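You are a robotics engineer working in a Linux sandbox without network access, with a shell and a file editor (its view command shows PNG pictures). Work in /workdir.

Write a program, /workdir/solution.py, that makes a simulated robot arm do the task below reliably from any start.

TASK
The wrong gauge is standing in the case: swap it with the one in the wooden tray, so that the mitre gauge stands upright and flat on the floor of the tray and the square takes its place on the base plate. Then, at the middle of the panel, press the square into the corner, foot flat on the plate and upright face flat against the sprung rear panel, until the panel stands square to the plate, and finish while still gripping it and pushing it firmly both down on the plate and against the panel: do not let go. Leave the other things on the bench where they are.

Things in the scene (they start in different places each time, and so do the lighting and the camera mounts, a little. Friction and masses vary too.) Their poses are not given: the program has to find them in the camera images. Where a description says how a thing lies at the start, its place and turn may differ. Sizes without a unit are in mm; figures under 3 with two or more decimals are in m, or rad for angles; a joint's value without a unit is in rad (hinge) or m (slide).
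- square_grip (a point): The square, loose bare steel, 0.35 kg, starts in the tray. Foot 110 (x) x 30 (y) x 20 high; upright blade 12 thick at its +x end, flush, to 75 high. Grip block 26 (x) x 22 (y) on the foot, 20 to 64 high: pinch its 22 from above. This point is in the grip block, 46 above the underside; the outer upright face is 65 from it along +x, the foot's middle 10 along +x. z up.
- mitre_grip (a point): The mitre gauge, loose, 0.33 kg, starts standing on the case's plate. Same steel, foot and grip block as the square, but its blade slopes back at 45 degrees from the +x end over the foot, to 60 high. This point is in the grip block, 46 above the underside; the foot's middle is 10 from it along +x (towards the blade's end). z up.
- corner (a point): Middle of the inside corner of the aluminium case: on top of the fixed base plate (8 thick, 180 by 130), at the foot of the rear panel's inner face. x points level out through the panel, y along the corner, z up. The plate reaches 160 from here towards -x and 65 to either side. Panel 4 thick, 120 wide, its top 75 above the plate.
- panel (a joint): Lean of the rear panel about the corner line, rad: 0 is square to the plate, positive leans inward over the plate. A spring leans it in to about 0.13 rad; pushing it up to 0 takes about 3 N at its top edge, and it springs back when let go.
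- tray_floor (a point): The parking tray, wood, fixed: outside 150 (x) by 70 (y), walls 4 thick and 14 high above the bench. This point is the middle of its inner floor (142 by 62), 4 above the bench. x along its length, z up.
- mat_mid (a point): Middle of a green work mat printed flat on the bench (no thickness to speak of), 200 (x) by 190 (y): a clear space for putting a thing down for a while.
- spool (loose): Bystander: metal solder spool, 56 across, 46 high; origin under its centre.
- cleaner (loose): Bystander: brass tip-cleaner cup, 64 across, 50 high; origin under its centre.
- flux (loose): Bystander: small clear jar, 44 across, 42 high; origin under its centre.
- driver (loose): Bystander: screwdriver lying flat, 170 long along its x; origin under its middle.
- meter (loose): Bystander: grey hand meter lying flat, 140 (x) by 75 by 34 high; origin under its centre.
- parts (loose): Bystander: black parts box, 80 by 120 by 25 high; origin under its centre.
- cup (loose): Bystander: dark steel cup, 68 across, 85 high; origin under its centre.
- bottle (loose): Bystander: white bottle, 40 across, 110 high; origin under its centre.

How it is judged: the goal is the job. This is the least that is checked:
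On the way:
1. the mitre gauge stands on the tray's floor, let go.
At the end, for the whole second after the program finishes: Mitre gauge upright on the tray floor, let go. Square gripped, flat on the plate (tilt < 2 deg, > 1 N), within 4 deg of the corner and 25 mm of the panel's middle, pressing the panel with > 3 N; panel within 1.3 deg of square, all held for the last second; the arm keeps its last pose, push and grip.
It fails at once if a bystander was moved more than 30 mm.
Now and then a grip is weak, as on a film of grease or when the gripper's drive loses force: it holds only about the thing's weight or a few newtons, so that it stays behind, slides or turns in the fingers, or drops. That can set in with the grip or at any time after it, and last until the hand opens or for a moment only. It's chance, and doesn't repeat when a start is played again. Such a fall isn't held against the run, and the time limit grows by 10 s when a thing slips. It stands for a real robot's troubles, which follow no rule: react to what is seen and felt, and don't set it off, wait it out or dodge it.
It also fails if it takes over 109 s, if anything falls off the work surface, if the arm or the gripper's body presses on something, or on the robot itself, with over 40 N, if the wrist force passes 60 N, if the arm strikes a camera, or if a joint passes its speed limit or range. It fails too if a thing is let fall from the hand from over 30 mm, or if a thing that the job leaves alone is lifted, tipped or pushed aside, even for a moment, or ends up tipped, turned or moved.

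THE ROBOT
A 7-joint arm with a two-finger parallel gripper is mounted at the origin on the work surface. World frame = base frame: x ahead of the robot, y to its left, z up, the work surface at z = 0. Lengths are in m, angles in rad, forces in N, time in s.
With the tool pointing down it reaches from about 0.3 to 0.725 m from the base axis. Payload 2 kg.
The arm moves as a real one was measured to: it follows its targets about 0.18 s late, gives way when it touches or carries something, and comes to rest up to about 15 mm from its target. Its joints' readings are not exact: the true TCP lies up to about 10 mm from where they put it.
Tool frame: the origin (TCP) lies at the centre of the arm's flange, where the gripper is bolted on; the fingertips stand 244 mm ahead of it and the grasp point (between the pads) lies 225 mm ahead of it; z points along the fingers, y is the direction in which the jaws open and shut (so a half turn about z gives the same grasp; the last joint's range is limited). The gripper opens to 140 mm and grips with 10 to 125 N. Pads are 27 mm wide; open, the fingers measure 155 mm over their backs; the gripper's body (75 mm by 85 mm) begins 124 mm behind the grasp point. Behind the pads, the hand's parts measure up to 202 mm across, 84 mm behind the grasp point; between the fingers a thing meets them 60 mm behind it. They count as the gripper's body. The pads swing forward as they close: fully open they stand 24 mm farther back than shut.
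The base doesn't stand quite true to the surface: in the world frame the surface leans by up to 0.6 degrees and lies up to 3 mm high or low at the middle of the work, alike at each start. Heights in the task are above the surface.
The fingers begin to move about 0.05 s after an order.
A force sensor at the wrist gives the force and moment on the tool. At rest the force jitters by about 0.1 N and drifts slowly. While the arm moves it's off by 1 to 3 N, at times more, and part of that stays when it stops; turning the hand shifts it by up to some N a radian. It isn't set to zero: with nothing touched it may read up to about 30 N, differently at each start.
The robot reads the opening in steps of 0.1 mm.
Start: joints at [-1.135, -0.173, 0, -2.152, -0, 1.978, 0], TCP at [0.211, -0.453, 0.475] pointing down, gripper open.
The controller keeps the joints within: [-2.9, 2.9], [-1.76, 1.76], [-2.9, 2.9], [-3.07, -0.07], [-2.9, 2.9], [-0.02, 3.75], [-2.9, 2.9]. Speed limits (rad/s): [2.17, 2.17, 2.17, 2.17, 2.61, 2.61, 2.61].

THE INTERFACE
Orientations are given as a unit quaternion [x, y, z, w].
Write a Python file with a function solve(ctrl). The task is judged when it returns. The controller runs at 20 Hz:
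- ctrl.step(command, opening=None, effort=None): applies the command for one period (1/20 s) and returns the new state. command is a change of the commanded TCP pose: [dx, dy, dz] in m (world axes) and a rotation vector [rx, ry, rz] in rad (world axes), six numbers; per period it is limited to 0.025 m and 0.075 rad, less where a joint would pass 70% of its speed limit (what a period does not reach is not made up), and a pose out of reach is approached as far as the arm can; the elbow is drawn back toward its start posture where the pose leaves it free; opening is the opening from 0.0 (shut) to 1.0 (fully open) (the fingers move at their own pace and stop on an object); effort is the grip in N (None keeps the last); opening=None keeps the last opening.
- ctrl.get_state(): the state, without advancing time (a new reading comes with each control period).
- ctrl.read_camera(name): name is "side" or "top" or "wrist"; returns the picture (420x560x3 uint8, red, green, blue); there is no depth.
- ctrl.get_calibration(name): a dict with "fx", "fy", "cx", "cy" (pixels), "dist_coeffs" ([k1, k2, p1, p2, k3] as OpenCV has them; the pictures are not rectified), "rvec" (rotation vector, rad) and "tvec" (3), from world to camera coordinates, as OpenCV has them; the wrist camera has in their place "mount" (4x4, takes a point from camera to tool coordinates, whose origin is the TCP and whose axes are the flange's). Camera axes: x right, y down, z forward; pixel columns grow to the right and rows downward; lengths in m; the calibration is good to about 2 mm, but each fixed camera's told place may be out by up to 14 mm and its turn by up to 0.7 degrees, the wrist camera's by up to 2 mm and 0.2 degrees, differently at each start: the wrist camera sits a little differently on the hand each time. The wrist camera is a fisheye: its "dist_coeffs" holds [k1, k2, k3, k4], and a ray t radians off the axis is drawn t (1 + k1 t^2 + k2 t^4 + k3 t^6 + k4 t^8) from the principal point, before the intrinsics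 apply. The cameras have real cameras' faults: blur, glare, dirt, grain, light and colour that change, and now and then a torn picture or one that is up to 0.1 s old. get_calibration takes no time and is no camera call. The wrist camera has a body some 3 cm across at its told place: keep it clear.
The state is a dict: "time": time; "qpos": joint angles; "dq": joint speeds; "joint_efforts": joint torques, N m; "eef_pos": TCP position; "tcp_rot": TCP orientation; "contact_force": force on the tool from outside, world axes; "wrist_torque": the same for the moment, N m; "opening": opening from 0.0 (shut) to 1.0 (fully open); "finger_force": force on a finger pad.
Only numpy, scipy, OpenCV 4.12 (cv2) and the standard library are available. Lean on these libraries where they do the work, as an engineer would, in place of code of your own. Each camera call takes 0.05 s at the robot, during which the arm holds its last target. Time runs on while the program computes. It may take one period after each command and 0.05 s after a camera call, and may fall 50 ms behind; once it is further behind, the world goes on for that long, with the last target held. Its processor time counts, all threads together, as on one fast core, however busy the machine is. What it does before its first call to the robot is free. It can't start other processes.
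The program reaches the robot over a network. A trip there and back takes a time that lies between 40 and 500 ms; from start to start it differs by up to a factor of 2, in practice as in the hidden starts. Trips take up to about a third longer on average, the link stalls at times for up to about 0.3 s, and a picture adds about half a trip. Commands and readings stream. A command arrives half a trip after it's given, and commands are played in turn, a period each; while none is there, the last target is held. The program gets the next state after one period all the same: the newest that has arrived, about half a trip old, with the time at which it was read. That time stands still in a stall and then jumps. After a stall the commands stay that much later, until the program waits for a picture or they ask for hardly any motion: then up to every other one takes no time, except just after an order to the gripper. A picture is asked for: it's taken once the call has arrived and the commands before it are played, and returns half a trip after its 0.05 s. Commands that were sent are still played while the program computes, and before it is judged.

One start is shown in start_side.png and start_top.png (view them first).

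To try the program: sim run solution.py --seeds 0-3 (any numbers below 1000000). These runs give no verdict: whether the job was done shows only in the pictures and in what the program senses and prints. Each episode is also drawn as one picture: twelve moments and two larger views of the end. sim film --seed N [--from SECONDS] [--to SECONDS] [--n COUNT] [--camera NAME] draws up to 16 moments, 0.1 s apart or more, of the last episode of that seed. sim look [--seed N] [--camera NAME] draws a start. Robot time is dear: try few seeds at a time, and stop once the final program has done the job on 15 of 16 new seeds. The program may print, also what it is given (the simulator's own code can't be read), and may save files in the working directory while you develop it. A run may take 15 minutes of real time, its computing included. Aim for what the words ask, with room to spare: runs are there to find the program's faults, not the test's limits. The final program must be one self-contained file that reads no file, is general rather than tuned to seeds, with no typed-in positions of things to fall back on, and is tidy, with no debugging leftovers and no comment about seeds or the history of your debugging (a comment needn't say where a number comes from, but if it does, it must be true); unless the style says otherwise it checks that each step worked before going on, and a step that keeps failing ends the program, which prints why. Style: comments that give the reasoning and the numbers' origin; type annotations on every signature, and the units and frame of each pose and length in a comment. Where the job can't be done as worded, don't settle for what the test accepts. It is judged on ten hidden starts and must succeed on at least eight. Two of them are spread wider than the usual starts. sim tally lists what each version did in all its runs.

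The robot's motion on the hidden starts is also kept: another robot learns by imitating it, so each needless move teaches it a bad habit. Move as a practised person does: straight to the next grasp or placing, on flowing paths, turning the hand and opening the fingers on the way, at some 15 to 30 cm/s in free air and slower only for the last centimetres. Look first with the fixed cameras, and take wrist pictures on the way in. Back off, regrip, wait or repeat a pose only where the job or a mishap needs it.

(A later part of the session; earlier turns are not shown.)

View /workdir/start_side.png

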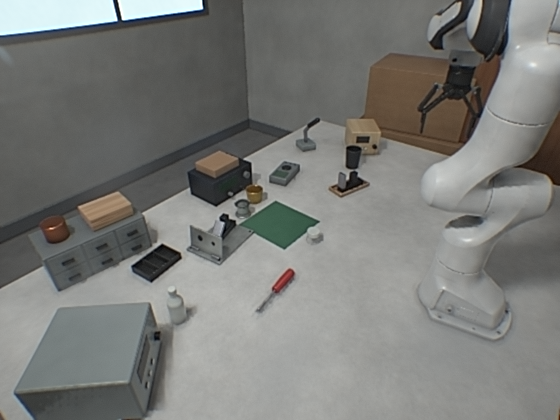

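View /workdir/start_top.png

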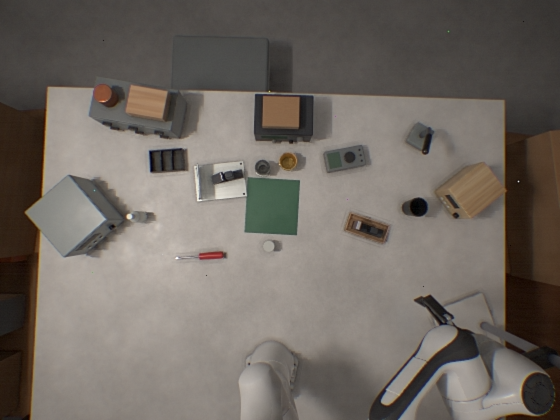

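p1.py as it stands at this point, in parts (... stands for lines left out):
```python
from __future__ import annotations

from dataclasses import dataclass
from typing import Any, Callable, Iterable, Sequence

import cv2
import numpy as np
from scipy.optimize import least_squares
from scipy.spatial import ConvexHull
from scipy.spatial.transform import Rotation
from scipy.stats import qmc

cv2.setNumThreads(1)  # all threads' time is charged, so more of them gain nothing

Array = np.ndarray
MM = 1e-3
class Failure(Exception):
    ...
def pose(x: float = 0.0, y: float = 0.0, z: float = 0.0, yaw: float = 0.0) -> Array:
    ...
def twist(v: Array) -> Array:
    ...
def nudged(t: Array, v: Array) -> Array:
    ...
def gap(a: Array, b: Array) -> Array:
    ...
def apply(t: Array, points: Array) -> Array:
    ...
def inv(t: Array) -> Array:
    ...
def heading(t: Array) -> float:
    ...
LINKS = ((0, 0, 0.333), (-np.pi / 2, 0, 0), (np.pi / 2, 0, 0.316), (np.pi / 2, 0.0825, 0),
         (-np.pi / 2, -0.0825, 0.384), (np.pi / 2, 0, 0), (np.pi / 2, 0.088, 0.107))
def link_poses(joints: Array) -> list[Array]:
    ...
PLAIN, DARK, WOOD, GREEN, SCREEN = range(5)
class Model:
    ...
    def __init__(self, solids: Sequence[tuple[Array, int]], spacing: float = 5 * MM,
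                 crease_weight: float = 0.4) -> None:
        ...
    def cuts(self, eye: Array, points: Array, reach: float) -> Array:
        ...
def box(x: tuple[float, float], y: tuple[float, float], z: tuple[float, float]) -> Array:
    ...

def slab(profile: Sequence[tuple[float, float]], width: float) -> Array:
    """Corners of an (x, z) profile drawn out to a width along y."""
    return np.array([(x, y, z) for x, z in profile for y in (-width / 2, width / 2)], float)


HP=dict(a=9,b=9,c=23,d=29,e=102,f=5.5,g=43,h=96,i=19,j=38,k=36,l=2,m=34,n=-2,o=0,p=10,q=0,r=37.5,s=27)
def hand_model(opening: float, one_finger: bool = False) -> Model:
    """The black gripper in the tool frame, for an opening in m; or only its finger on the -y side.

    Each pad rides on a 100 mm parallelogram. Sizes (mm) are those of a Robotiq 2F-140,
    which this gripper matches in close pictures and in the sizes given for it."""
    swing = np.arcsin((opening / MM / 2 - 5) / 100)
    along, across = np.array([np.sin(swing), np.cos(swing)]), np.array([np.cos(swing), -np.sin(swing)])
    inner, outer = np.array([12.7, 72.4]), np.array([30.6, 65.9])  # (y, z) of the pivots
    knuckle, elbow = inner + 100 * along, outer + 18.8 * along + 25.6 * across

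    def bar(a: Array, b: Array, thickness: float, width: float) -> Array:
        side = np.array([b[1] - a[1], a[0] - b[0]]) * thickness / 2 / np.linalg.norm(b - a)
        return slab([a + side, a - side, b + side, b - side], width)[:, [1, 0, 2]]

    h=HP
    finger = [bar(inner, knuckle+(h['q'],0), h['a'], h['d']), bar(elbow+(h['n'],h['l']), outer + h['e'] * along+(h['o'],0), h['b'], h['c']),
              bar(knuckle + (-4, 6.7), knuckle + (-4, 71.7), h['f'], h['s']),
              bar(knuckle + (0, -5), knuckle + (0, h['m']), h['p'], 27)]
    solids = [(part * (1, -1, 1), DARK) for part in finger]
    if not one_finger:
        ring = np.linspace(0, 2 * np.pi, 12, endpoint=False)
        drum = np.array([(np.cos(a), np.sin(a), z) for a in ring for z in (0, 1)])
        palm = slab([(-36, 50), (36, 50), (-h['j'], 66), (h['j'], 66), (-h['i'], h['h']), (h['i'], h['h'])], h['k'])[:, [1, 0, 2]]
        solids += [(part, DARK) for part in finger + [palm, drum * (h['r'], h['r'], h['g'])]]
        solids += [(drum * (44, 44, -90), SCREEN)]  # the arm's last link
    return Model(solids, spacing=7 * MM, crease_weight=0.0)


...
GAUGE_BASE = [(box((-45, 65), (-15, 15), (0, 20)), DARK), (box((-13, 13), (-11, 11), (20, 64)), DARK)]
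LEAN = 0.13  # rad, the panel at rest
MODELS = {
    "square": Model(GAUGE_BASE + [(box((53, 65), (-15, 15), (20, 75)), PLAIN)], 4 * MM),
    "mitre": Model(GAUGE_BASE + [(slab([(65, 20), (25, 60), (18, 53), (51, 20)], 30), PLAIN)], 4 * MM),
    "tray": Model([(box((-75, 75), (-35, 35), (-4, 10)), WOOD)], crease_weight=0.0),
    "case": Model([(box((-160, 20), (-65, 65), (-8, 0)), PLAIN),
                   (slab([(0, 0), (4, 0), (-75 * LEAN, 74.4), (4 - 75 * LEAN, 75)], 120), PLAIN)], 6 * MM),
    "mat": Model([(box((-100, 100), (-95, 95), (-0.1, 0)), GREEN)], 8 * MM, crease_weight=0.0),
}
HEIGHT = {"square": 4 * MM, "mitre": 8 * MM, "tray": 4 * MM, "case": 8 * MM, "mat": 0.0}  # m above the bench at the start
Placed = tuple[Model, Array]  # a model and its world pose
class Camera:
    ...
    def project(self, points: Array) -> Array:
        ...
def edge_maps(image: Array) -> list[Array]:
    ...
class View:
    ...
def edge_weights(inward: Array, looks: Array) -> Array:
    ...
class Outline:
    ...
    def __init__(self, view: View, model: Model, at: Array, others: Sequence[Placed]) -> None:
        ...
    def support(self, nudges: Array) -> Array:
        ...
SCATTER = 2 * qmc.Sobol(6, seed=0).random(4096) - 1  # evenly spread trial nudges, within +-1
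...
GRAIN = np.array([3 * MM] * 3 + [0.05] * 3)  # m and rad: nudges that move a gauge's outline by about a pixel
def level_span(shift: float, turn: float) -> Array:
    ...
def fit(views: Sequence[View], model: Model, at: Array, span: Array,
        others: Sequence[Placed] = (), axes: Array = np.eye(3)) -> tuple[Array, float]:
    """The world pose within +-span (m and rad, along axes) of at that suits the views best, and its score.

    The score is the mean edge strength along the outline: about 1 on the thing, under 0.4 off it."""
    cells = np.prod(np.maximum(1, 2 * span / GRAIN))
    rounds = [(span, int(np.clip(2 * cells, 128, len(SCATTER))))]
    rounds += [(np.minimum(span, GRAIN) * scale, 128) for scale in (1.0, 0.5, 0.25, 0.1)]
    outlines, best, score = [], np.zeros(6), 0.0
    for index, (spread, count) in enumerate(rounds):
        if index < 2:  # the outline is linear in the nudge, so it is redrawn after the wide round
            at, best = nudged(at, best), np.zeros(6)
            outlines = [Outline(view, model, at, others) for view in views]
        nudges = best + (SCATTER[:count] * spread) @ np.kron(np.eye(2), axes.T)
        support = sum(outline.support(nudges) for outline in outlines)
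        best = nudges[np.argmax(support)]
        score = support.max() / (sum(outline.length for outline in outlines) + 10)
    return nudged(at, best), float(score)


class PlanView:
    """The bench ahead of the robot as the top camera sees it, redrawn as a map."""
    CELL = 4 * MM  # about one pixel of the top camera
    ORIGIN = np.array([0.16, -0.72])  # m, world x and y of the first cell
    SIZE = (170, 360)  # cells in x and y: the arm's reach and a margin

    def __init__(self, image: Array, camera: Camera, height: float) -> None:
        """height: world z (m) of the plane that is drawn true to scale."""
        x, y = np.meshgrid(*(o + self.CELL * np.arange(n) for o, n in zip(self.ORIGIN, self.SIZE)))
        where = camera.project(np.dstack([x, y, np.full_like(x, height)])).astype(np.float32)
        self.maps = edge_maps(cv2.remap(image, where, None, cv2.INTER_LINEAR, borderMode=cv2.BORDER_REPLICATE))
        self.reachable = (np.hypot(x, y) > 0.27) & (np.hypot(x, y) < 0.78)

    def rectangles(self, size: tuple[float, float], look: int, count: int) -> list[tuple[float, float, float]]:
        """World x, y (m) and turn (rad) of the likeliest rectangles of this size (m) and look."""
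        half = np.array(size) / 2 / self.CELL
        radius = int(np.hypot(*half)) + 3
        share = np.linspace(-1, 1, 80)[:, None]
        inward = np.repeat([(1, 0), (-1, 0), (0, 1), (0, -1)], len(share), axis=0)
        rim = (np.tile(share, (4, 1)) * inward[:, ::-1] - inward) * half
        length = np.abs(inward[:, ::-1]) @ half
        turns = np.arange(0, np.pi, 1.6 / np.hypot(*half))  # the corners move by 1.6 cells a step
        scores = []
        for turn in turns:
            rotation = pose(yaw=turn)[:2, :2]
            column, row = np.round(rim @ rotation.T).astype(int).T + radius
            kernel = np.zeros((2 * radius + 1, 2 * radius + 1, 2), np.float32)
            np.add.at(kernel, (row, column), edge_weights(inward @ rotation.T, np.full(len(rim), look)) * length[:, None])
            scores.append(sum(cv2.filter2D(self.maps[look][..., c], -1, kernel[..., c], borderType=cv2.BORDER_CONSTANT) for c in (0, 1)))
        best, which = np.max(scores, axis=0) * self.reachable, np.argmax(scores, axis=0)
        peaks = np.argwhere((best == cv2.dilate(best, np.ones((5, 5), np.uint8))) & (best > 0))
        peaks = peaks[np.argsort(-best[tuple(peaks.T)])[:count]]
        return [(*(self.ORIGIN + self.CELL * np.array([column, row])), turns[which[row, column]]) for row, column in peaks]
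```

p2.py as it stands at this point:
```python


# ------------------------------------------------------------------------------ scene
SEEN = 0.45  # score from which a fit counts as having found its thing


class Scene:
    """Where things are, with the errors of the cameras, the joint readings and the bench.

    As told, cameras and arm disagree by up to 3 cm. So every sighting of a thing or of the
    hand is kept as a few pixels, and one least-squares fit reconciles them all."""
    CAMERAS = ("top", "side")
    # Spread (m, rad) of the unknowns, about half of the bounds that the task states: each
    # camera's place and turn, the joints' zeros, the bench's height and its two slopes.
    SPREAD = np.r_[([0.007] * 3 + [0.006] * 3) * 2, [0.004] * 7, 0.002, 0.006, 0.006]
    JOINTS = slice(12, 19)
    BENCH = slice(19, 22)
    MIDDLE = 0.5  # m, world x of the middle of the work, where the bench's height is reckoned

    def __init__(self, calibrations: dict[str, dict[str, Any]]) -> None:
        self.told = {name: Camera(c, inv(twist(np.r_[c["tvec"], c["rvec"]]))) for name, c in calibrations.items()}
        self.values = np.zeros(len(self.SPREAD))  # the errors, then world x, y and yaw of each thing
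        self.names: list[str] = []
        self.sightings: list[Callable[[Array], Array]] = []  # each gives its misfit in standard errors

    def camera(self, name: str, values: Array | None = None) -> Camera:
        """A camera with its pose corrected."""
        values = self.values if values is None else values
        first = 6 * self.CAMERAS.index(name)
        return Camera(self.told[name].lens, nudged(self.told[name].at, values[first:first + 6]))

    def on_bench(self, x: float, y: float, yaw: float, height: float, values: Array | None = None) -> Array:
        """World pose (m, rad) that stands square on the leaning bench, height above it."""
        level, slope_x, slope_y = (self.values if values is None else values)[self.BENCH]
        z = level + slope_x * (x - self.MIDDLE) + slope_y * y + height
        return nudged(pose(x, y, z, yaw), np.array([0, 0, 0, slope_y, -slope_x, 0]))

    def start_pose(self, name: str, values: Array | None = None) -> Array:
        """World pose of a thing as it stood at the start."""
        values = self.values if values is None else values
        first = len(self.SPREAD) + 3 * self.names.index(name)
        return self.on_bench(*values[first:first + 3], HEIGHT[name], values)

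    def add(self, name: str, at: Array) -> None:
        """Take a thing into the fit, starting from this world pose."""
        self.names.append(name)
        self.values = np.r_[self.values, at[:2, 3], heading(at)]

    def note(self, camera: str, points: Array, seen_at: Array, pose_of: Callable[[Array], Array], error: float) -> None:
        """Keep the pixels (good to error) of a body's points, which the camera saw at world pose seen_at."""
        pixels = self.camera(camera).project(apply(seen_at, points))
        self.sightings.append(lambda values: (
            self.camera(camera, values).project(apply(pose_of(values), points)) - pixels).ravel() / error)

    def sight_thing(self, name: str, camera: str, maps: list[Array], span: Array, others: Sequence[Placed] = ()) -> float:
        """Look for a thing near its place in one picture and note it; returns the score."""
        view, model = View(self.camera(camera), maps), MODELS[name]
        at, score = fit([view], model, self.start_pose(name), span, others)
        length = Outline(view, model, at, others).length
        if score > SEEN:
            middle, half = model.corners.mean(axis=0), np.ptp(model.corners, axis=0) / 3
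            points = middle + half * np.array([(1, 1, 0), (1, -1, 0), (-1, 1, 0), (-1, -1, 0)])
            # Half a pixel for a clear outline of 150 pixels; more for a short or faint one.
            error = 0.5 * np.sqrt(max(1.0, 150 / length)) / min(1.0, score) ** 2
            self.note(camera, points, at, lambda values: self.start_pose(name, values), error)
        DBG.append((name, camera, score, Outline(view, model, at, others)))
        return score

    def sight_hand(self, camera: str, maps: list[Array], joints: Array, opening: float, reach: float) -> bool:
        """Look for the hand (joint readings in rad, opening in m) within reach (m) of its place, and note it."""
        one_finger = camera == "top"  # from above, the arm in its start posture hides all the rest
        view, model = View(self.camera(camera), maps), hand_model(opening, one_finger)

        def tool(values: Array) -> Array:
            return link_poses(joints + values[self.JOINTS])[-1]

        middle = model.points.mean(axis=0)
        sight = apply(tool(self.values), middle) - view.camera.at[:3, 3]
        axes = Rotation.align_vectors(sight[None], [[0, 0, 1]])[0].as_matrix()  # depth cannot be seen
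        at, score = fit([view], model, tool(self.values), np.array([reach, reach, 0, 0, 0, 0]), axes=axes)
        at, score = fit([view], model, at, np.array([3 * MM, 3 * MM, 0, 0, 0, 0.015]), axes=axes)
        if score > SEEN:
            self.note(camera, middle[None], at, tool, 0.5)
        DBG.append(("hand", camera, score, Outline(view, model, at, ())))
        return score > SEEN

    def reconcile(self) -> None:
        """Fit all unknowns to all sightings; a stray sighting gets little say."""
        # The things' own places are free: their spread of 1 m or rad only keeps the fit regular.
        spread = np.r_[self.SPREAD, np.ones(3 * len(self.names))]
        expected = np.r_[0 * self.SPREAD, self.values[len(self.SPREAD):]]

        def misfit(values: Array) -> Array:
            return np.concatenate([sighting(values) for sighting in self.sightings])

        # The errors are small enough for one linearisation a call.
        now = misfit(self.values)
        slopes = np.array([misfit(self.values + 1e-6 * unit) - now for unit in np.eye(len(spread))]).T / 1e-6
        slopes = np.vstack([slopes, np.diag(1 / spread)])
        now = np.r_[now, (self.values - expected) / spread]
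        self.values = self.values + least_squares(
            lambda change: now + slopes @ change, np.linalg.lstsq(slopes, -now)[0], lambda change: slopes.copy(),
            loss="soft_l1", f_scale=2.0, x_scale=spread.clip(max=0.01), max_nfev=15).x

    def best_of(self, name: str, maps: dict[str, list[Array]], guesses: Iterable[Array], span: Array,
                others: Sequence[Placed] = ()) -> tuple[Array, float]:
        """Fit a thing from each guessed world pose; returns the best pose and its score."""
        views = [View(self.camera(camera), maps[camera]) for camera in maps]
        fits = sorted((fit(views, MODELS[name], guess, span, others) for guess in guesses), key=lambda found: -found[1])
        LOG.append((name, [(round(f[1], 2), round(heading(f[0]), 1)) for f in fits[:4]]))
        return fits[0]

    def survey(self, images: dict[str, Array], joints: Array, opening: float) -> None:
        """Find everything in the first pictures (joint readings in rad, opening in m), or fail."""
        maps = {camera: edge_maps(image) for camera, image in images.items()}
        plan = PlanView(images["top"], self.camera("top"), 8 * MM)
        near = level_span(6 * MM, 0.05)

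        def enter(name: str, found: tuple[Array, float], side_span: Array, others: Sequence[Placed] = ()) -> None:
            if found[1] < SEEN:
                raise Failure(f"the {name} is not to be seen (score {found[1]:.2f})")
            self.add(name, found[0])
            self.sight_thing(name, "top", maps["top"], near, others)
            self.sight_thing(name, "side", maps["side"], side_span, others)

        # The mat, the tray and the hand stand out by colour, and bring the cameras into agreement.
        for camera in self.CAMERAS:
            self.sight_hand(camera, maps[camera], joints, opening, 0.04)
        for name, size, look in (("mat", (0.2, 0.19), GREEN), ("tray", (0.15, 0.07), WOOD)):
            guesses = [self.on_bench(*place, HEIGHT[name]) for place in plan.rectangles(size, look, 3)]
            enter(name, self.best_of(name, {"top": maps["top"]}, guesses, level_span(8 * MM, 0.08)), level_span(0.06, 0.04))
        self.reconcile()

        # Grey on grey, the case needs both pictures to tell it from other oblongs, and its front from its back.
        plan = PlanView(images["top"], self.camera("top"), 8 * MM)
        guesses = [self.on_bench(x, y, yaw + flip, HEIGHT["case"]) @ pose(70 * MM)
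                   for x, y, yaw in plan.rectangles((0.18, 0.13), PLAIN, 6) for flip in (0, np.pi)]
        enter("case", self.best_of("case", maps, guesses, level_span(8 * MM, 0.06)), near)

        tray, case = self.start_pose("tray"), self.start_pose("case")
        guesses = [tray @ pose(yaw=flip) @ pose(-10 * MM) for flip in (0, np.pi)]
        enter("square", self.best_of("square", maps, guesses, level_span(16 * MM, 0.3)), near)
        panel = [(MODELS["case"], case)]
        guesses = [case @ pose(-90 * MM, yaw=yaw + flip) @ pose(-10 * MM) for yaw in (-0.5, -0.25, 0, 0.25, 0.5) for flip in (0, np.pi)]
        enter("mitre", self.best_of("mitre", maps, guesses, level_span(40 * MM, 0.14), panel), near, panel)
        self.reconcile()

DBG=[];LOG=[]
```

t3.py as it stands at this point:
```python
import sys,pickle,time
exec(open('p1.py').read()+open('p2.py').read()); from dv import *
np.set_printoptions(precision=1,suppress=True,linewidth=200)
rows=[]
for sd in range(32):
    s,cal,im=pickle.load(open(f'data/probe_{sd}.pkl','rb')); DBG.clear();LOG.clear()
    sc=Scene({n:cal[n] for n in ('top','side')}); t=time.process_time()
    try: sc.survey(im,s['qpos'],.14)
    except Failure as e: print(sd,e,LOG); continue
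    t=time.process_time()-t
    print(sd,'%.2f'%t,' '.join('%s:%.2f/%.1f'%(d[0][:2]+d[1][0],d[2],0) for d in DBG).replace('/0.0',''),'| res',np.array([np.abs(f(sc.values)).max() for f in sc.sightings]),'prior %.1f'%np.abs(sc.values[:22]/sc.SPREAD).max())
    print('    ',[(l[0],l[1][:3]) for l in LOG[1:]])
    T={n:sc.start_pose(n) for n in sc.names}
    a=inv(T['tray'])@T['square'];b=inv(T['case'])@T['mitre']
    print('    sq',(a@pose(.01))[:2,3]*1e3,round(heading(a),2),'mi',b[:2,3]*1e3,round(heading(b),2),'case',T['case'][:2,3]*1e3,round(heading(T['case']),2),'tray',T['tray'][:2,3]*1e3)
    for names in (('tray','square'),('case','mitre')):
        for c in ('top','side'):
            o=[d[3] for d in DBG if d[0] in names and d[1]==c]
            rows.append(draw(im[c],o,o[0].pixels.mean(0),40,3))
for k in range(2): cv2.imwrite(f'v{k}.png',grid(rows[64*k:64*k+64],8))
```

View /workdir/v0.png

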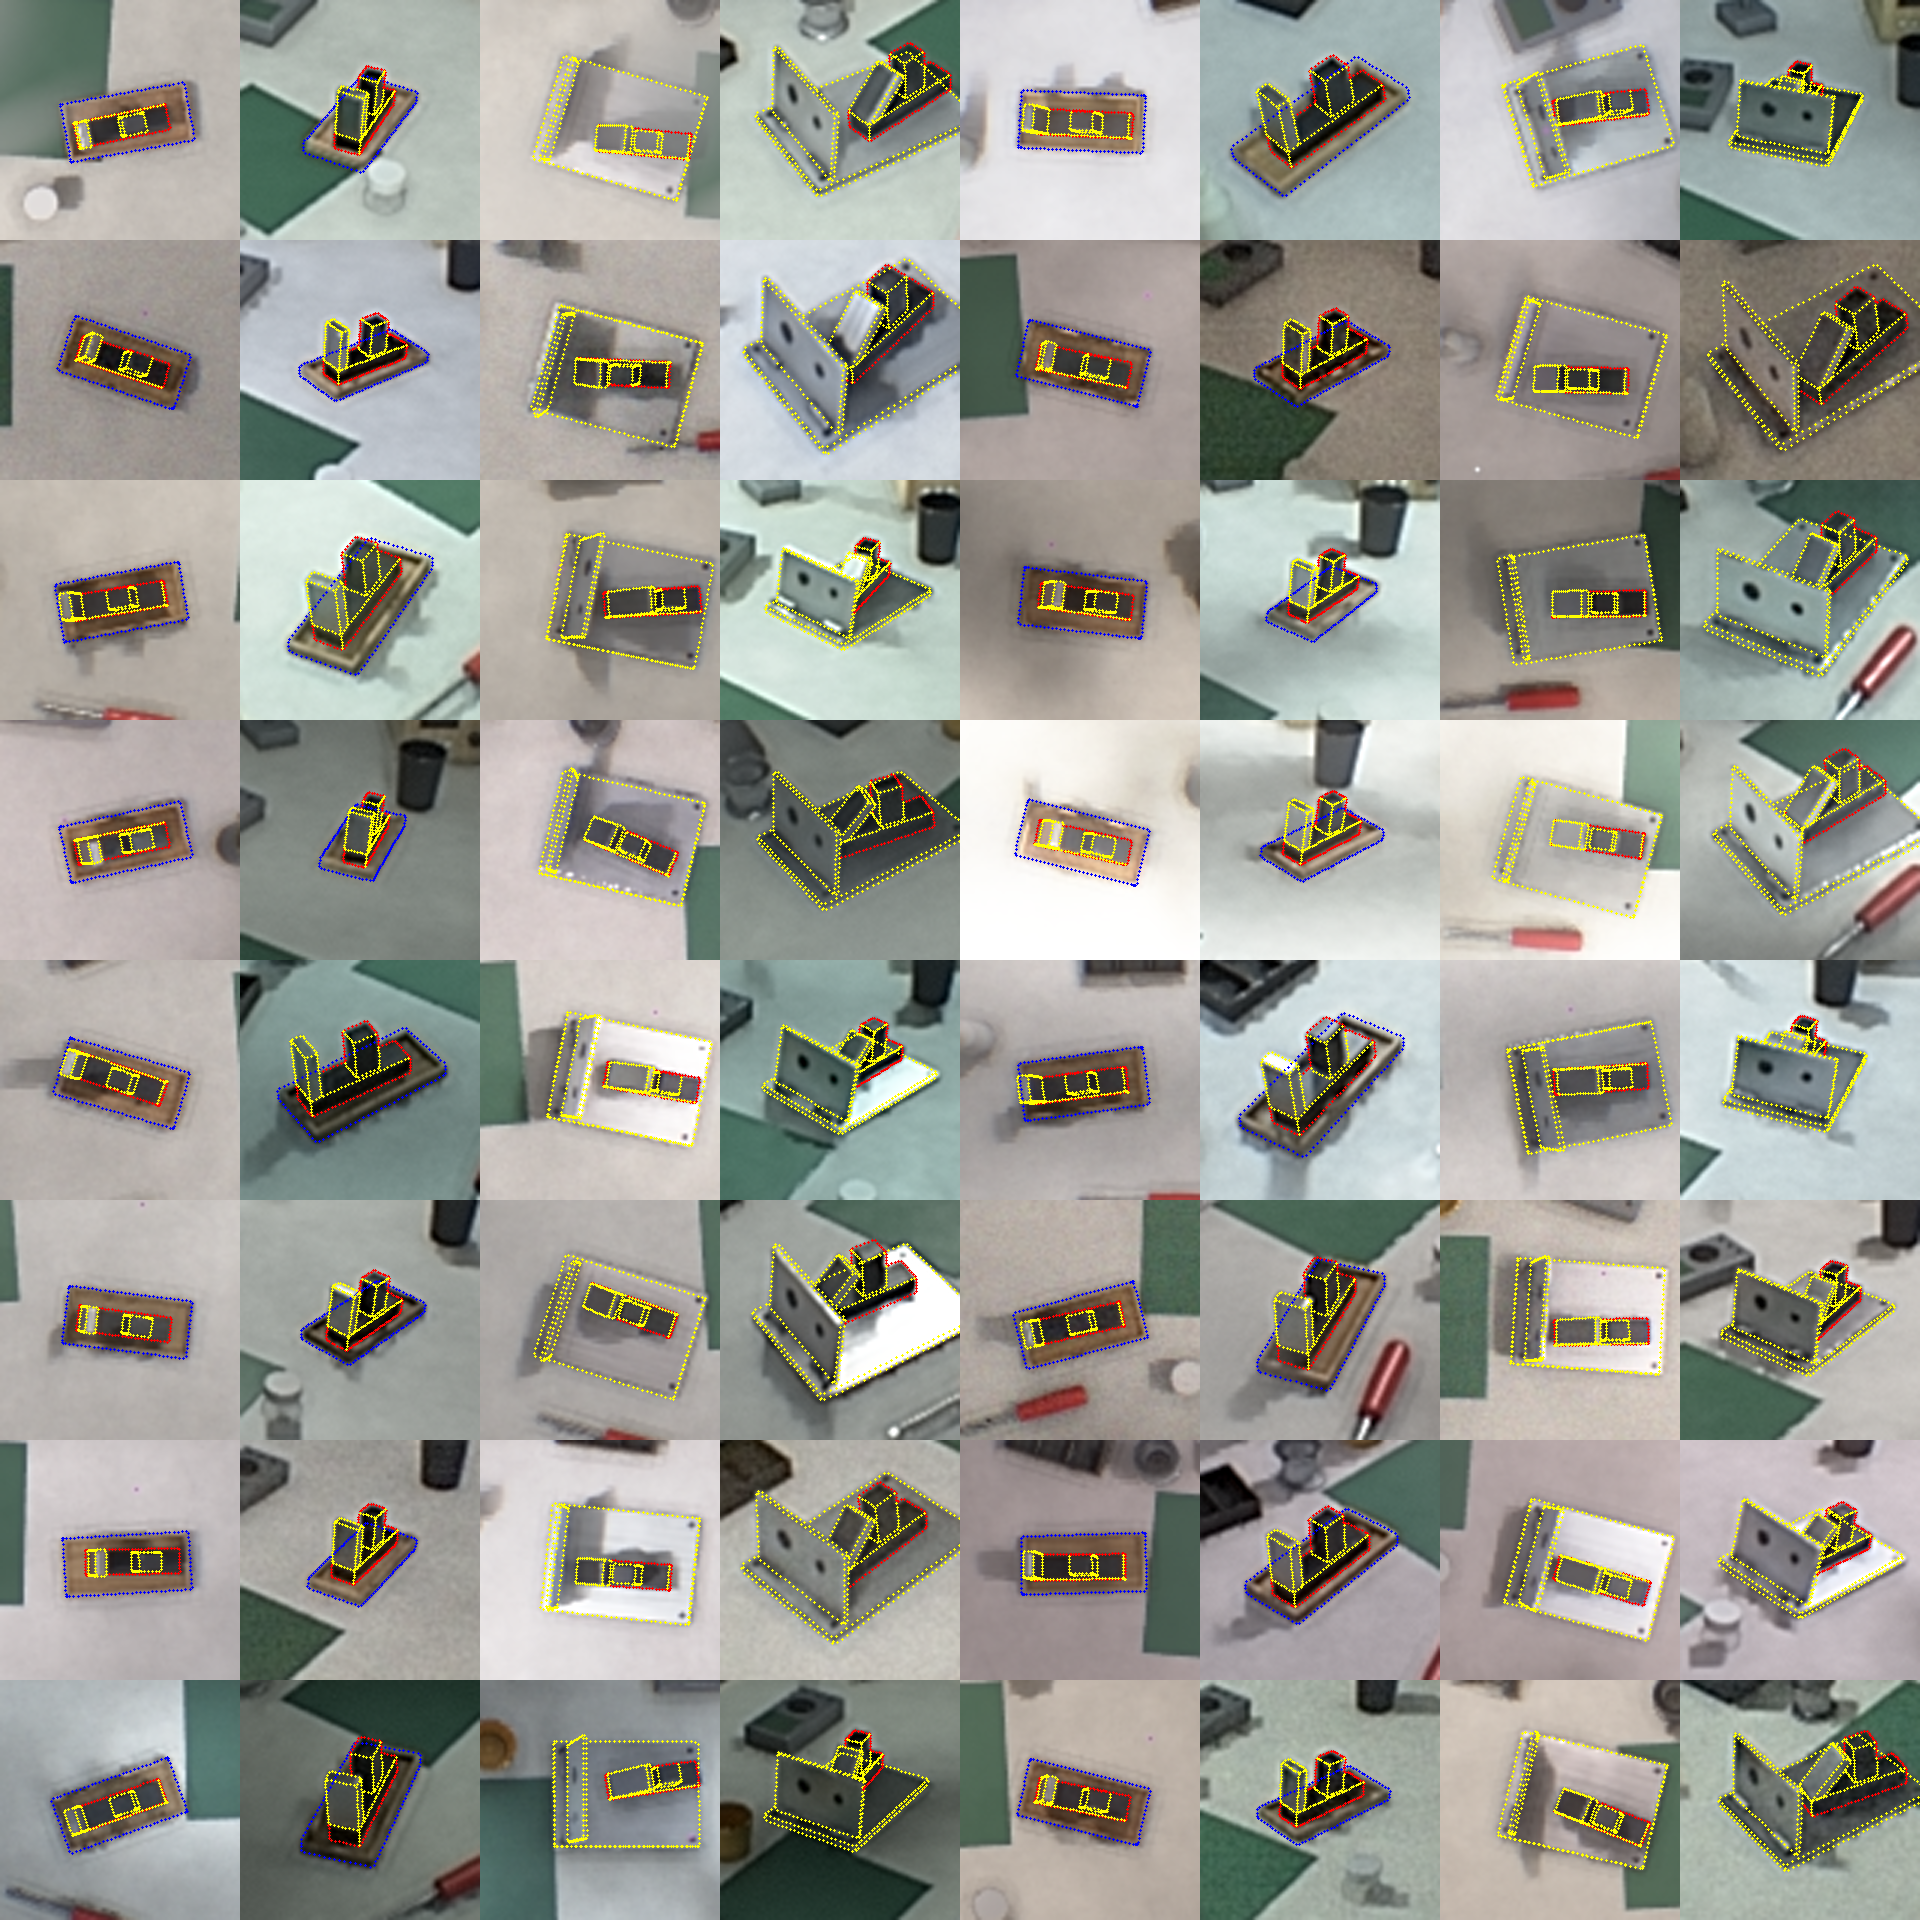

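```bash
cd /workdir; python - <<'E'
s=open('p1.py').read()
a=s.index("HP=dict");b=s.index("def hand_model"); s=s[:a]+s[b:]
a=s.index("    h=HP");b=s.index("    solids = [(part * (1, -1, 1)")
s=s[:a]+'''    finger = [bar(inner, knuckle, 10, 26), bar(elbow - (4, 0), outer + 101 * along, 9, 22),  # the two links
              bar(knuckle + (-4, 6.7), knuckle + (-4, 71.7), 4, 27), bar(knuckle - (0, 5), knuckle + (0, 34), 10, 27)]  # pad, holder
'''+s[b:]
s=s.replace("(-h['j'], 66), (h['j'], 66), (-h['i'], h['h']), (h['i'], h['h'])], h['k'])","(-36, 66), (36, 66), (-20, 94), (20, 94)], 34)").replace("(h['r'], h['r'], h['g'])","(37, 37, 40)")
s=s.replace('''    Each pad rides on a 100 mm parallelogram. Sizes (mm) are those of a Robotiq 2F-140,
    which this gripper matches in close pictures and in the sizes given for it."""''','''    Each pad rides on a 100 mm parallelogram, with the pivots of a Robotiq 2F-140. The
    other sizes (mm) were fitted to the gripper's outline in the fixed cameras."""''')
s=s.replace('''        self.maps = edge_maps(cv2.remap(image, where, None, cv2.INTER_LINEAR, borderMode=cv2.BORDER_REPLICATE))
        self.reachable = (np.hypot(x, y) > 0.27) & (np.hypot(x, y) < 0.78)
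''','''        self.image = cv2.remap(image, where, None, cv2.INTER_LINEAR, borderMode=cv2.BORDER_REPLICATE)
        self.maps = edge_maps(self.image)
        self.places = np.dstack([x, y])  # m, world
        self.open = (np.hypot(x, y) > 0.27) & (np.hypot(x, y) < 0.78)  # where a thing's middle may lie

    def rule_out(self, at: Array, radius: float) -> None:
        """Look for nothing more within radius (m) of a world pose."""
        self.open &= np.linalg.norm(self.places - at[:2, 3], axis=2) > radius
''').replace("* self.reachable","* self.open")
s=s.replace("(*(self.ORIGIN + self.CELL * np.array([column, row])), turns","(*self.places[row, column], turns")
s=s.replace("ORIGIN = np.array([0.16, -0.72])","ORIGIN = (0.2, -0.64)").replace("SIZE = (170, 360)","SIZE = (160, 320)")
open('p1.py','w').write(s)
s=open('p2.py').read()
s=s.replace('''        plan = PlanView(images["top"], self.camera("top"), 8 * MM)
        guesses = [self.on_bench(x, y, yaw + flip''','''        self.plan = plan = PlanView(images["top"], self.camera("top"), 8 * MM)
        for name in ("mat", "tray"):
            plan.rule_out(self.start_pose(name), 0.1)
        guesses = [self.on_bench(x, y, yaw + flip''')
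s=s.replace('''        fits = sorted((fit(views, MODELS[name], guess, span, others) for guess in guesses), key=lambda found: -found[1])
''','''        fits = sorted((fit(views, MODELS[name], guess, span, others, rough=True) for guess in guesses), key=lambda found: -found[1])
        fits = sorted((fit(views, MODELS[name], at, np.minimum(span, 1.5 * GRAIN), others) for at, _ in fits[:2]), key=lambda found: -found[1])
''')
open('p2.py','w').write(s)
s=open('p1.py').read()
s=s.replace("axes: Array = np.eye(3)) ->","axes: Array = np.eye(3), rough: bool = False) ->")
s=s.replace("for scale in (1.0, 0.5, 0.25, 0.1)]","for scale in ((0.6,) if rough else (1.0, 0.5, 0.25, 0.1))]")
s=s.replace("if index < 2:  #","if index < (1 if rough else 2):  #")
open('p1.py','w').write(s)
E
OMP_NUM_THREADS=1 python t3.py | sed 's/np.float64//g' | grep -v '^    sq' | cut -c1-260 | awk '/^[0-9]/{printf "%s %s %s %s %s | ", $1,$2,$3,$9,$10; next}{print}' | cut -c1-250; OMP_NUM_THREADS=1 python -m cProfile -s tottime t3.py | grep -A14 tottime
```

```text
0 1.05 hat:0.98 cat:0.74 cas:0.92 |      [('tray', [(1.15, 1.7), (0.64, 1.7)]), ('case', [(0.78, 1.3), (0.78, 1.3)]), ('square', [(0.81, 1.8), (0.63, -1.4)]), ('mitre', [(0.94, 1.5), (0.94, 1.5)])]
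1 1.01 hat:0.96 cat:0.84 cas:1.04 |      [('tray', [(1.17, 1.5), (0.76, 1.8)]), ('case', [(0.87, 1.9), (0.64, -1.3)]), ('square', [(0.86, 1.5), (0.6, -1.7)]), ('mitre', [(0.91, 1.7), (0.9, 1.7)])]
2 1.05 hat:0.83 cat:0.78 cas:1.00 |      [('tray', [(1.24, 1.3), (0.66, 1.2)]), ('case', [(0.85, 1.3), (0.57, -1.8)]), ('square', [(0.87, 1.3), (0.69, -1.9)]), ('mitre', [(0.76, 1.6), (0.68, -1.6)])]
3 1.01 hat:0.96 cat:0.73 cas:0.75 |      [('tray', [(1.09, 1.3), (0.67, 1.3)]), ('case', [(0.72, 1.6), (0.49, -3.1)]), ('square', [(0.77, 1.3), (0.47, -1.9)]), ('mitre', [(0.7, 1.5), (0.7, 1.5)])]
4 1.04 hat:0.93 cat:0.84 cas:0.66 |      [('tray', [(1.17, 1.3), (0.63, 1.3)]), ('case', [(0.65, 1.3), (0.65, 1.3)]), ('square', [(0.71, 1.4), (0.45, -2.1)]), ('mitre', [(0.77, 1.6), (0.71, -1.6)])]
5 1.03 hat:0.89 cat:0.75 cas:1.03 |      [('tray', [(0.98, 1.2), (0.79, 1.7)]), ('case', [(0.87, 1.4), (0.87, 1.4)]), ('square', [(0.81, 1.2), (0.54, -1.9)]), ('mitre', [(0.78, 1.4), (0.77, 1.4)])]
6 the mitre (score 0.24) | 7 0.98 hat:0.83 cat:0.76 cas:0.86 |      [('tray', [(1.09, 1.8), (0.62, 1.8)]), ('case', [(0.8, 1.4), (0.52, -0.1)]), ('square', [(0.72, 1.8), (0.43, -1.4)]), ('mitre', [(0.9, 1.7), (0.7, -1.5)])]
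8 0.99 hat:1.02 cat:0.90 cas:0.61 |      [('tray', [(1.19, 1.5), (0.67, 1.5)]), ('case', [(0.74, 1.7), (0.52, -1.7)]), ('square', [(0.78, 1.5), (0.42, -1.7)]), ('mitre', [(0.86, 1.6), (0.86, 1.6)])]
9 0.96 hat:0.97 cat:0.70 cas:1.03 |      [('tray', [(1.04, 1.9), (0.64, 1.7)]), ('case', [(0.82, 1.7), (0.82, 1.7)]), ('square', [(0.9, 1.8), (0.55, -1.3)]), ('mitre', [(0.8, 1.7), (0.8, 1.7)])]
10 0.97 hat:1.08 cat:0.65 cas:1.09 |      [('tray', [(1.18, 1.8), (0.71, 1.8)]), ('case', [(0.9, 1.4), (0.89, 1.4)]), ('square', [(0.6, 1.8), (0.4, -1.3)]), ('mitre', [(0.86, 1.2), (0.86, 1.2)])]
11 1.01 hat:0.81 cat:0.67 cas:0.68 |      [('tray', [(1.11, 1.3), (0.57, 1.3)]), ('case', [(0.67, 1.3), (0.55, -1.6)]), ('square', [(0.73, 1.3), (0.41, -1.8)]), ('mitre', [(0.77, 1.4), (0.77, 1.4)])]
12 1.02 hat:0.86 cat:0.91 cas:0.73 |      [('tray', [(1.1, 1.3), (0.6, 1.3)]), ('case', [(0.77, 1.4), (0.77, 1.4)]), ('square', [(0.81, 1.3), (0.58, -1.8)]), ('mitre', [(0.89, 1.4), (0.89, 1.4)])]
13 1.27 hat:1.05 cat:0.65 cas:1.07 |      [('tray', [(0.96, 1.2), (0.55, 1.2)]), ('case', [(0.85, 1.4), (0.55, -1.7)]), ('square', [(0.8, 1.2), (0.55, -1.9)]), ('mitre', [(0.7, 1.5), (0.7, 1.5)])]
14 1.31 hat:0.98 cat:0.79 cas:0.96 |      [('tray', [(1.08, 1.7), (0.54, 1.7)]), ('case', [(0.84, 1.8), (0.63, -1.3)]), ('square', [(0.63, 1.7), (0.5, -1.4)]), ('mitre', [(0.86, 1.7), (0.84, 1.7)])]
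15 1.32 hat:0.83 cat:0.67 cas:0.96 |      [('tray', [(1.18, 1.5), (0.67, 1.5)]), ('case', [(0.76, 1.3), (0.55, -3.1)]), ('square', [(0.62, 1.5), (0.4, -1.7)]), ('mitre', [(0.95, 1.2), (0.95, 1.2)])]
16 1.35 hat:1.04 cat:0.86 cas:0.81 |      [('tray', [(1.09, 1.8), (0.58, 1.6)]), ('case', [(0.84, 1.5), (0.84, 1.5)]), ('square', [(0.84, 1.8), (0.57, -1.4)]), ('mitre', [(1.03, 1.6), (1.03, 1.6)])]
17 1.38 hat:1.07 cat:0.82 cas:1.10 |      [('tray', [(1.2, 1.6), (0.78, 1.6)]), ('case', [(0.93, 1.5), (0.93, 1.5)]), ('square', [(0.88, 1.6), (0.49, -1.6)]), ('mitre', [(0.82, 1.5), (0.82, 1.5)])]
18 1.36 hat:1.02 cat:0.63 cas:0.75 |      [('tray', [(1.09, 1.6), (0.61, 1.7)]), ('case', [(0.67, 1.3), (0.67, 1.3)]), ('square', [(0.74, 1.7), (0.46, -1.5)]), ('mitre', [(0.88, 1.4), (0.85, 1.4)])]
19 1.36 hat:0.99 cat:0.96 cas:0.69 |      [('tray', [(1.12, 1.6), (0.59, 1.6)]), ('case', [(0.8, 1.3), (0.57, -1.7)]), ('square', [(0.87, 1.6), (0.66, -1.5)]), ('mitre', [(1.08, 1.3), (0.9, -1.9)])]
20 1.34 hat:0.97 cat:0.90 cas:0.60 |      [('tray', [(1.18, 1.9), (0.63, 1.6)]), ('case', [(0.74, 1.6), (0.57, 1.6)]), ('square', [(0.84, 1.9), (0.57, -1.2)]), ('mitre', [(0.74, 1.7), (0.74, 1.7)])]
21 1.29 hat:0.96 cat:0.73 cas:0.86 |      [('tray', [(1.18, 1.3), (0.62, 1.3)]), ('case', [(0.78, 1.3), (0.78, 1.3)]), ('square', [(0.67, 1.3), (0.41, -1.8)]), ('mitre', [(0.82, 1.2), (0.82, 1.2)])]
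22 1.26 hat:0.84 cat:0.82 cas:0.71 |      [('tray', [(1.0, 1.8), (0.64, 1.8)]), ('case', [(0.71, 1.7), (0.48, -1.5)]), ('square', [(0.67, 1.8), (0.45, -1.4)]), ('mitre', [(0.81, 1.6), (0.81, 1.6)])]
23 1.33 hat:0.87 cat:0.81 cas:0.91 |      [('tray', [(1.19, 1.4), (0.68, 1.4)]), ('case', [(0.84, 1.3), (0.84, 1.3)]), ('square', [(0.69, 1.3), (0.34, -1.7)]), ('mitre', [(0.84, 1.4), (0.83, 1.4)])]
24 1.30 hat:0.91 cat:0.74 cas:0.64 |      [('tray', [(0.99, 1.3), (0.7, 1.3)]), ('case', [(0.69, 1.6), (0.48, -1.6)]), ('square', [(0.88, 1.3), (0.66, -1.8)]), ('mitre', [(0.75, 1.4), (0.75, 1.4)])]
25 1.29 hat:0.95 cat:0.75 cas:0.98 |      [('tray', [(1.11, 1.8), (0.73, 1.8)]), ('case', [(0.79, 1.5), (0.51, 1.5)]), ('square', [(0.69, 1.8), (0.44, -1.4)]), ('mitre', [(0.85, 1.6), (0.74, -1.6)])]
26 1.27 hat:1.03 cat:0.94 cas:1.22 |      [('tray', [(1.21, 1.3), (0.68, 1.7)]), ('case', [(1.03, 1.7), (0.67, -1.5)]), ('square', [(0.66, 1.4), (0.39, -1.8)]), ('mitre', [(0.85, 1.7), (0.81, -1.4)])]
27 1.27 hat:0.84 cat:0.92 cas:0.95 |      [('tray', [(1.01, 1.4), (0.52, 1.4)]), ('case', [(0.93, 1.5), (0.63, -1.7)]), ('square', [(0.53, 1.4), (0.35, -1.7)]), ('mitre', [(0.72, 1.6), (0.71, 1.6)])]
28 1.36 hat:0.95 cat:0.71 cas:0.90 |      [('tray', [(1.08, 1.9), (0.61, 1.5)]), ('case', [(0.75, 1.3), (0.55, -1.8)]), ('square', [(0.71, 1.9), (0.44, -1.2)]), ('mitre', [(0.9, 1.1), (0.9, 1.1)])]
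29 1.36 hat:1.06 cat:0.66 cas:0.81 |      [('tray', [(1.12, 1.5), (0.58, 1.5)]), ('case', [(0.73, 1.4), (0.56, -0.0)]), ('square', [(0.64, 1.5), (0.35, -1.6)]), ('mitre', [(0.76, 1.6), (0.76, 1.6)])]
30 1.35 hat:0.94 cat:0.79 cas:1.04 |      [('tray', [(1.21, 1.3), (0.7, 1.3)]), ('case', [(0.85, 1.6), (0.54, -1.5)]), ('square', [(0.7, 1.3), (0.51, -1.8)]), ('mitre', [(0.99, 1.7), (0.99, 1.7)])]
31 1.34 hat:0.87 cat:0.64 cas:0.81 |      [('tray', [(1.17, 1.3), (0.6, 1.3)]), ('case', [(0.68, 1.6), (0.58, 0.0)]), ('square', [(0.68, 1.4), (0.48, -1.7)]), ('mitre', [(0.93, 1.5), (0.93, 1.5)])]
   ncalls  tottime  percall  cumtime  percall filename:lineno(function)
    10496   26.653    0.003   26.653    0.003 {filter2D}
    11756    4.006    0.000    4.006    0.000 {remap}
     8246    1.750    0.000    5.998    0.001 <string>:259(support)
    37788    1.132    0.000    1.354    0.000 <string>:180(project)
    93464    1.124    0.000    1.124    0.000 {method 'reduce' of 'numpy.ufunc' objects}
     5846    1.045    0.000    1.045    0.000 {method 'argmax' of 'numpy.ndarray' objects}
     9832    0.677    0.000    1.467    0.000 <string>:110(cuts)
     4344    0.672    0.000    4.572    0.001 <string>:228(__init__)
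    65507    0.397    0.000    0.397    0.000 {Rodrigues}
    22917    0.355    0.000    0.469    0.000 _index_tricks_impl.py:344(__getitem__)
      896    0.330    0.000    0.330    0.000 {GaussianBlur}
       96    0.307    0.003   29.462    0.307 <string>:320(rectangles)
    17440    0.248    0.000    0.785    0.000 numeric.py:1556(cross)
        2    0.244    0.122    0.244    0.122 {imwrite}
```

```bash
cd /workdir; python - <<'E'
s=open('p1.py').read()
a=s.index("        radius = int(np.hypot(*half)) + 3\n"); s=s.replace("        radius = int(np.hypot(*half)) + 3\n","")
a=s.index("        scores = []\n");b=s.index("        best, which =")
s=s[:a]+'''        spectrum = fft.fft2(self.maps[look].view(np.complex64)[..., 0])  # the two channels as one complex number
        scores = []
        for turn in turns:
            rotation = pose(yaw=turn)[:2, :2]
            column, row = np.round(rim @ rotation.T).astype(int).T
            kernel = np.zeros_like(spectrum)
            np.add.at(kernel, (row, column), edge_weights(inward @ rotation.T, np.full(len(rim), look)) @ (1, 1j) * length)
            scores.append(fft.ifft2(spectrum * fft.fft2(kernel).conj()).real)
'''+s[b:]
s=s.replace("from scipy.optimize","from scipy import fft\nfrom scipy.optimize")
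s=s.replace('''    """The bench ahead of the robot as the top camera sees it, redrawn as a map."""''','''    """The bench ahead of the robot as the fixed cameras see it, redrawn as a map."""''')
s=s.replace("def __init__(self, image: Array, camera: Camera, height: float)","def __init__(self, pictures: Sequence[tuple[Array, Camera]], height: float)")
a=s.index("        where = camera.project(np.dstack");b=s.index("        self.places =")
s=s[:a]+'''        plane = np.dstack([x, y, np.full_like(x, height)])
        self.images = [cv2.remap(image, camera.project(plane).astype(np.float32), None, cv2.INTER_LINEAR,
                                 borderMode=cv2.BORDER_REPLICATE) for image, camera in pictures]
        self.maps = [sum(layers) for layers in zip(*map(edge_maps, self.images))]
'''+s[b:]
open('p1.py','w').write(s)
s=open('p2.py').read()
s=s.replace('''self.plan = plan = PlanView(images["top"], self.camera("top"), 8 * MM)''','''self.plan = plan = PlanView([(images[camera], self.camera(camera)) for camera in self.CAMERAS], 6 * MM)''')
s=s.replace('''PlanView(images["top"], self.camera("top"), 8 * MM)''','''PlanView([(images["top"], self.camera("top"))], 6 * MM)''')
s=s.replace('''        enter("case",''','''        self.guesses=guesses
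        enter("case",''')
open('p2.py','w').write(s)
s=open('t3.py').read()
s=s.replace("    print('    ',[(l[0]","    print('   rank',[int(np.linalg.norm(g[:2,3]-sc.start_pose('case')[:2,3])<.008) for g in sc.guesses])\n    print('    ',[(l[0]")
open('t3.py','w').write(s)
E
OMP_NUM_THREADS=1 python t3.py | sed 's/np.float64//g' | grep -v '^     *[s[]' | cut -c1-260 | awk '/^[0-9]/{printf "%s %s %s %s %s | ", $1,$2,$3,$9,$10; next}{print}'
```

```text
0 0.54 hat:0.98 cat:0.74 cas:0.92 |    rank [0, 0, 0, 0, 1, 0, 0, 0, 0, 0, 0, 0]
1 0.49 hat:0.96 cat:0.84 cas:1.04 |    rank [0, 0, 1, 0, 0, 0, 0, 0, 0, 0, 1, 0]
2 0.54 hat:0.83 cat:0.78 cas:1.00 |    rank [1, 0, 0, 0, 0, 0, 0, 0, 0, 0, 0, 0]
3 0.50 hat:0.96 cat:0.73 cas:0.75 |    rank [0, 0, 0, 0, 1, 0, 0, 0, 0, 0, 0, 0]
4 0.57 hat:0.93 cat:0.84 cas:0.66 |    rank [1, 0, 0, 0, 0, 0, 0, 0, 0, 0, 0, 0]
5 0.53 hat:0.89 cat:0.75 cas:1.03 |    rank [1, 0, 0, 0, 0, 0, 0, 0, 0, 0, 0, 0]
6 0.60 hat:1.00 cat:0.61 cas:0.83 |    rank [1, 0, 0, 0, 0, 0, 0, 0, 0, 0, 0, 0]
7 0.54 hat:0.83 cat:0.76 cas:0.86 |    rank [0, 0, 0, 0, 0, 0, 0, 0, 0, 0, 0, 0]
8 0.57 hat:1.02 cat:0.90 cas:0.61 |    rank [1, 0, 0, 0, 0, 0, 0, 0, 0, 0, 0, 0]
9 0.55 hat:0.97 cat:0.70 cas:1.03 |    rank [1, 0, 0, 0, 0, 0, 1, 0, 0, 0, 0, 0]
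10 0.56 hat:1.08 cat:0.65 cas:1.09 |    rank [1, 0, 0, 0, 0, 0, 0, 0, 0, 0, 0, 0]
11 0.55 hat:0.81 cat:0.67 cas:0.68 |    rank [0, 0, 0, 0, 1, 0, 0, 0, 0, 0, 0, 0]
12 0.53 hat:0.86 cat:0.91 cas:0.73 |    rank [1, 0, 0, 0, 0, 0, 0, 0, 0, 0, 0, 0]
13 0.53 hat:1.05 cat:0.65 cas:1.07 |    rank [1, 0, 0, 0, 0, 0, 0, 0, 0, 0, 0, 0]
14 0.51 hat:0.98 cat:0.79 cas:0.96 |    rank [1, 0, 0, 0, 0, 0, 0, 0, 0, 0, 0, 0]
15 0.55 hat:0.83 cat:0.67 cas:0.96 |    rank [1, 0, 0, 0, 0, 0, 0, 0, 0, 0, 0, 0]
16 0.54 hat:1.04 cat:0.86 cas:0.81 |    rank [1, 0, 0, 0, 0, 0, 0, 0, 0, 0, 0, 0]
17 0.54 hat:1.07 cat:0.82 cas:1.10 |    rank [0, 0, 1, 0, 0, 0, 0, 0, 0, 0, 0, 0]
18 0.54 hat:1.02 cat:0.63 cas:0.75 |    rank [1, 0, 0, 0, 0, 0, 0, 0, 0, 0, 0, 0]
19 0.60 hat:0.99 cat:0.96 cas:0.69 |    rank [1, 0, 0, 0, 0, 0, 0, 0, 0, 0, 0, 0]
20 0.56 hat:0.97 cat:0.90 cas:0.60 |    rank [1, 0, 0, 0, 0, 0, 0, 0, 0, 0, 0, 0]
21 0.58 hat:0.96 cat:0.73 cas:0.86 |    rank [1, 0, 0, 0, 0, 0, 0, 0, 0, 0, 0, 0]
22 0.51 hat:0.84 cat:0.82 cas:0.71 |    rank [0, 0, 0, 0, 0, 0, 0, 0, 0, 0, 0, 0]
23 0.50 hat:0.87 cat:0.81 cas:0.91 |    rank [1, 0, 0, 0, 0, 0, 0, 0, 0, 0, 0, 0]
24 0.50 hat:0.91 cat:0.74 cas:0.64 |    rank [0, 0, 0, 0, 1, 0, 0, 0, 0, 0, 0, 0]
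25 0.53 hat:0.95 cat:0.75 cas:0.98 |    rank [1, 0, 0, 0, 0, 0, 0, 0, 0, 0, 0, 0]
26 0.53 hat:1.03 cat:0.94 cas:1.22 |    rank [1, 0, 0, 0, 0, 0, 0, 0, 0, 0, 0, 0]
27 0.53 hat:0.84 cat:0.92 cas:0.95 |    rank [1, 0, 0, 0, 0, 0, 0, 0, 0, 0, 0, 0]
28 0.55 hat:0.95 cat:0.71 cas:0.90 |    rank [1, 0, 0, 0, 0, 0, 0, 0, 0, 0, 0, 0]
29 0.56 hat:1.06 cat:0.66 cas:0.81 |    rank [0, 0, 0, 0, 0, 0, 1, 0, 0, 0, 0, 0]
30 0.58 hat:0.94 cat:0.81 cas:1.04 |    rank [1, 0, 0, 0, 0, 0, 0, 0, 0, 0, 0, 0]
31 0.59 hat:0.87 cat:0.64 cas:0.81 |    rank [1, 0, 0, 0, 0, 0, 0, 0, 0, 0, 0, 0]
```

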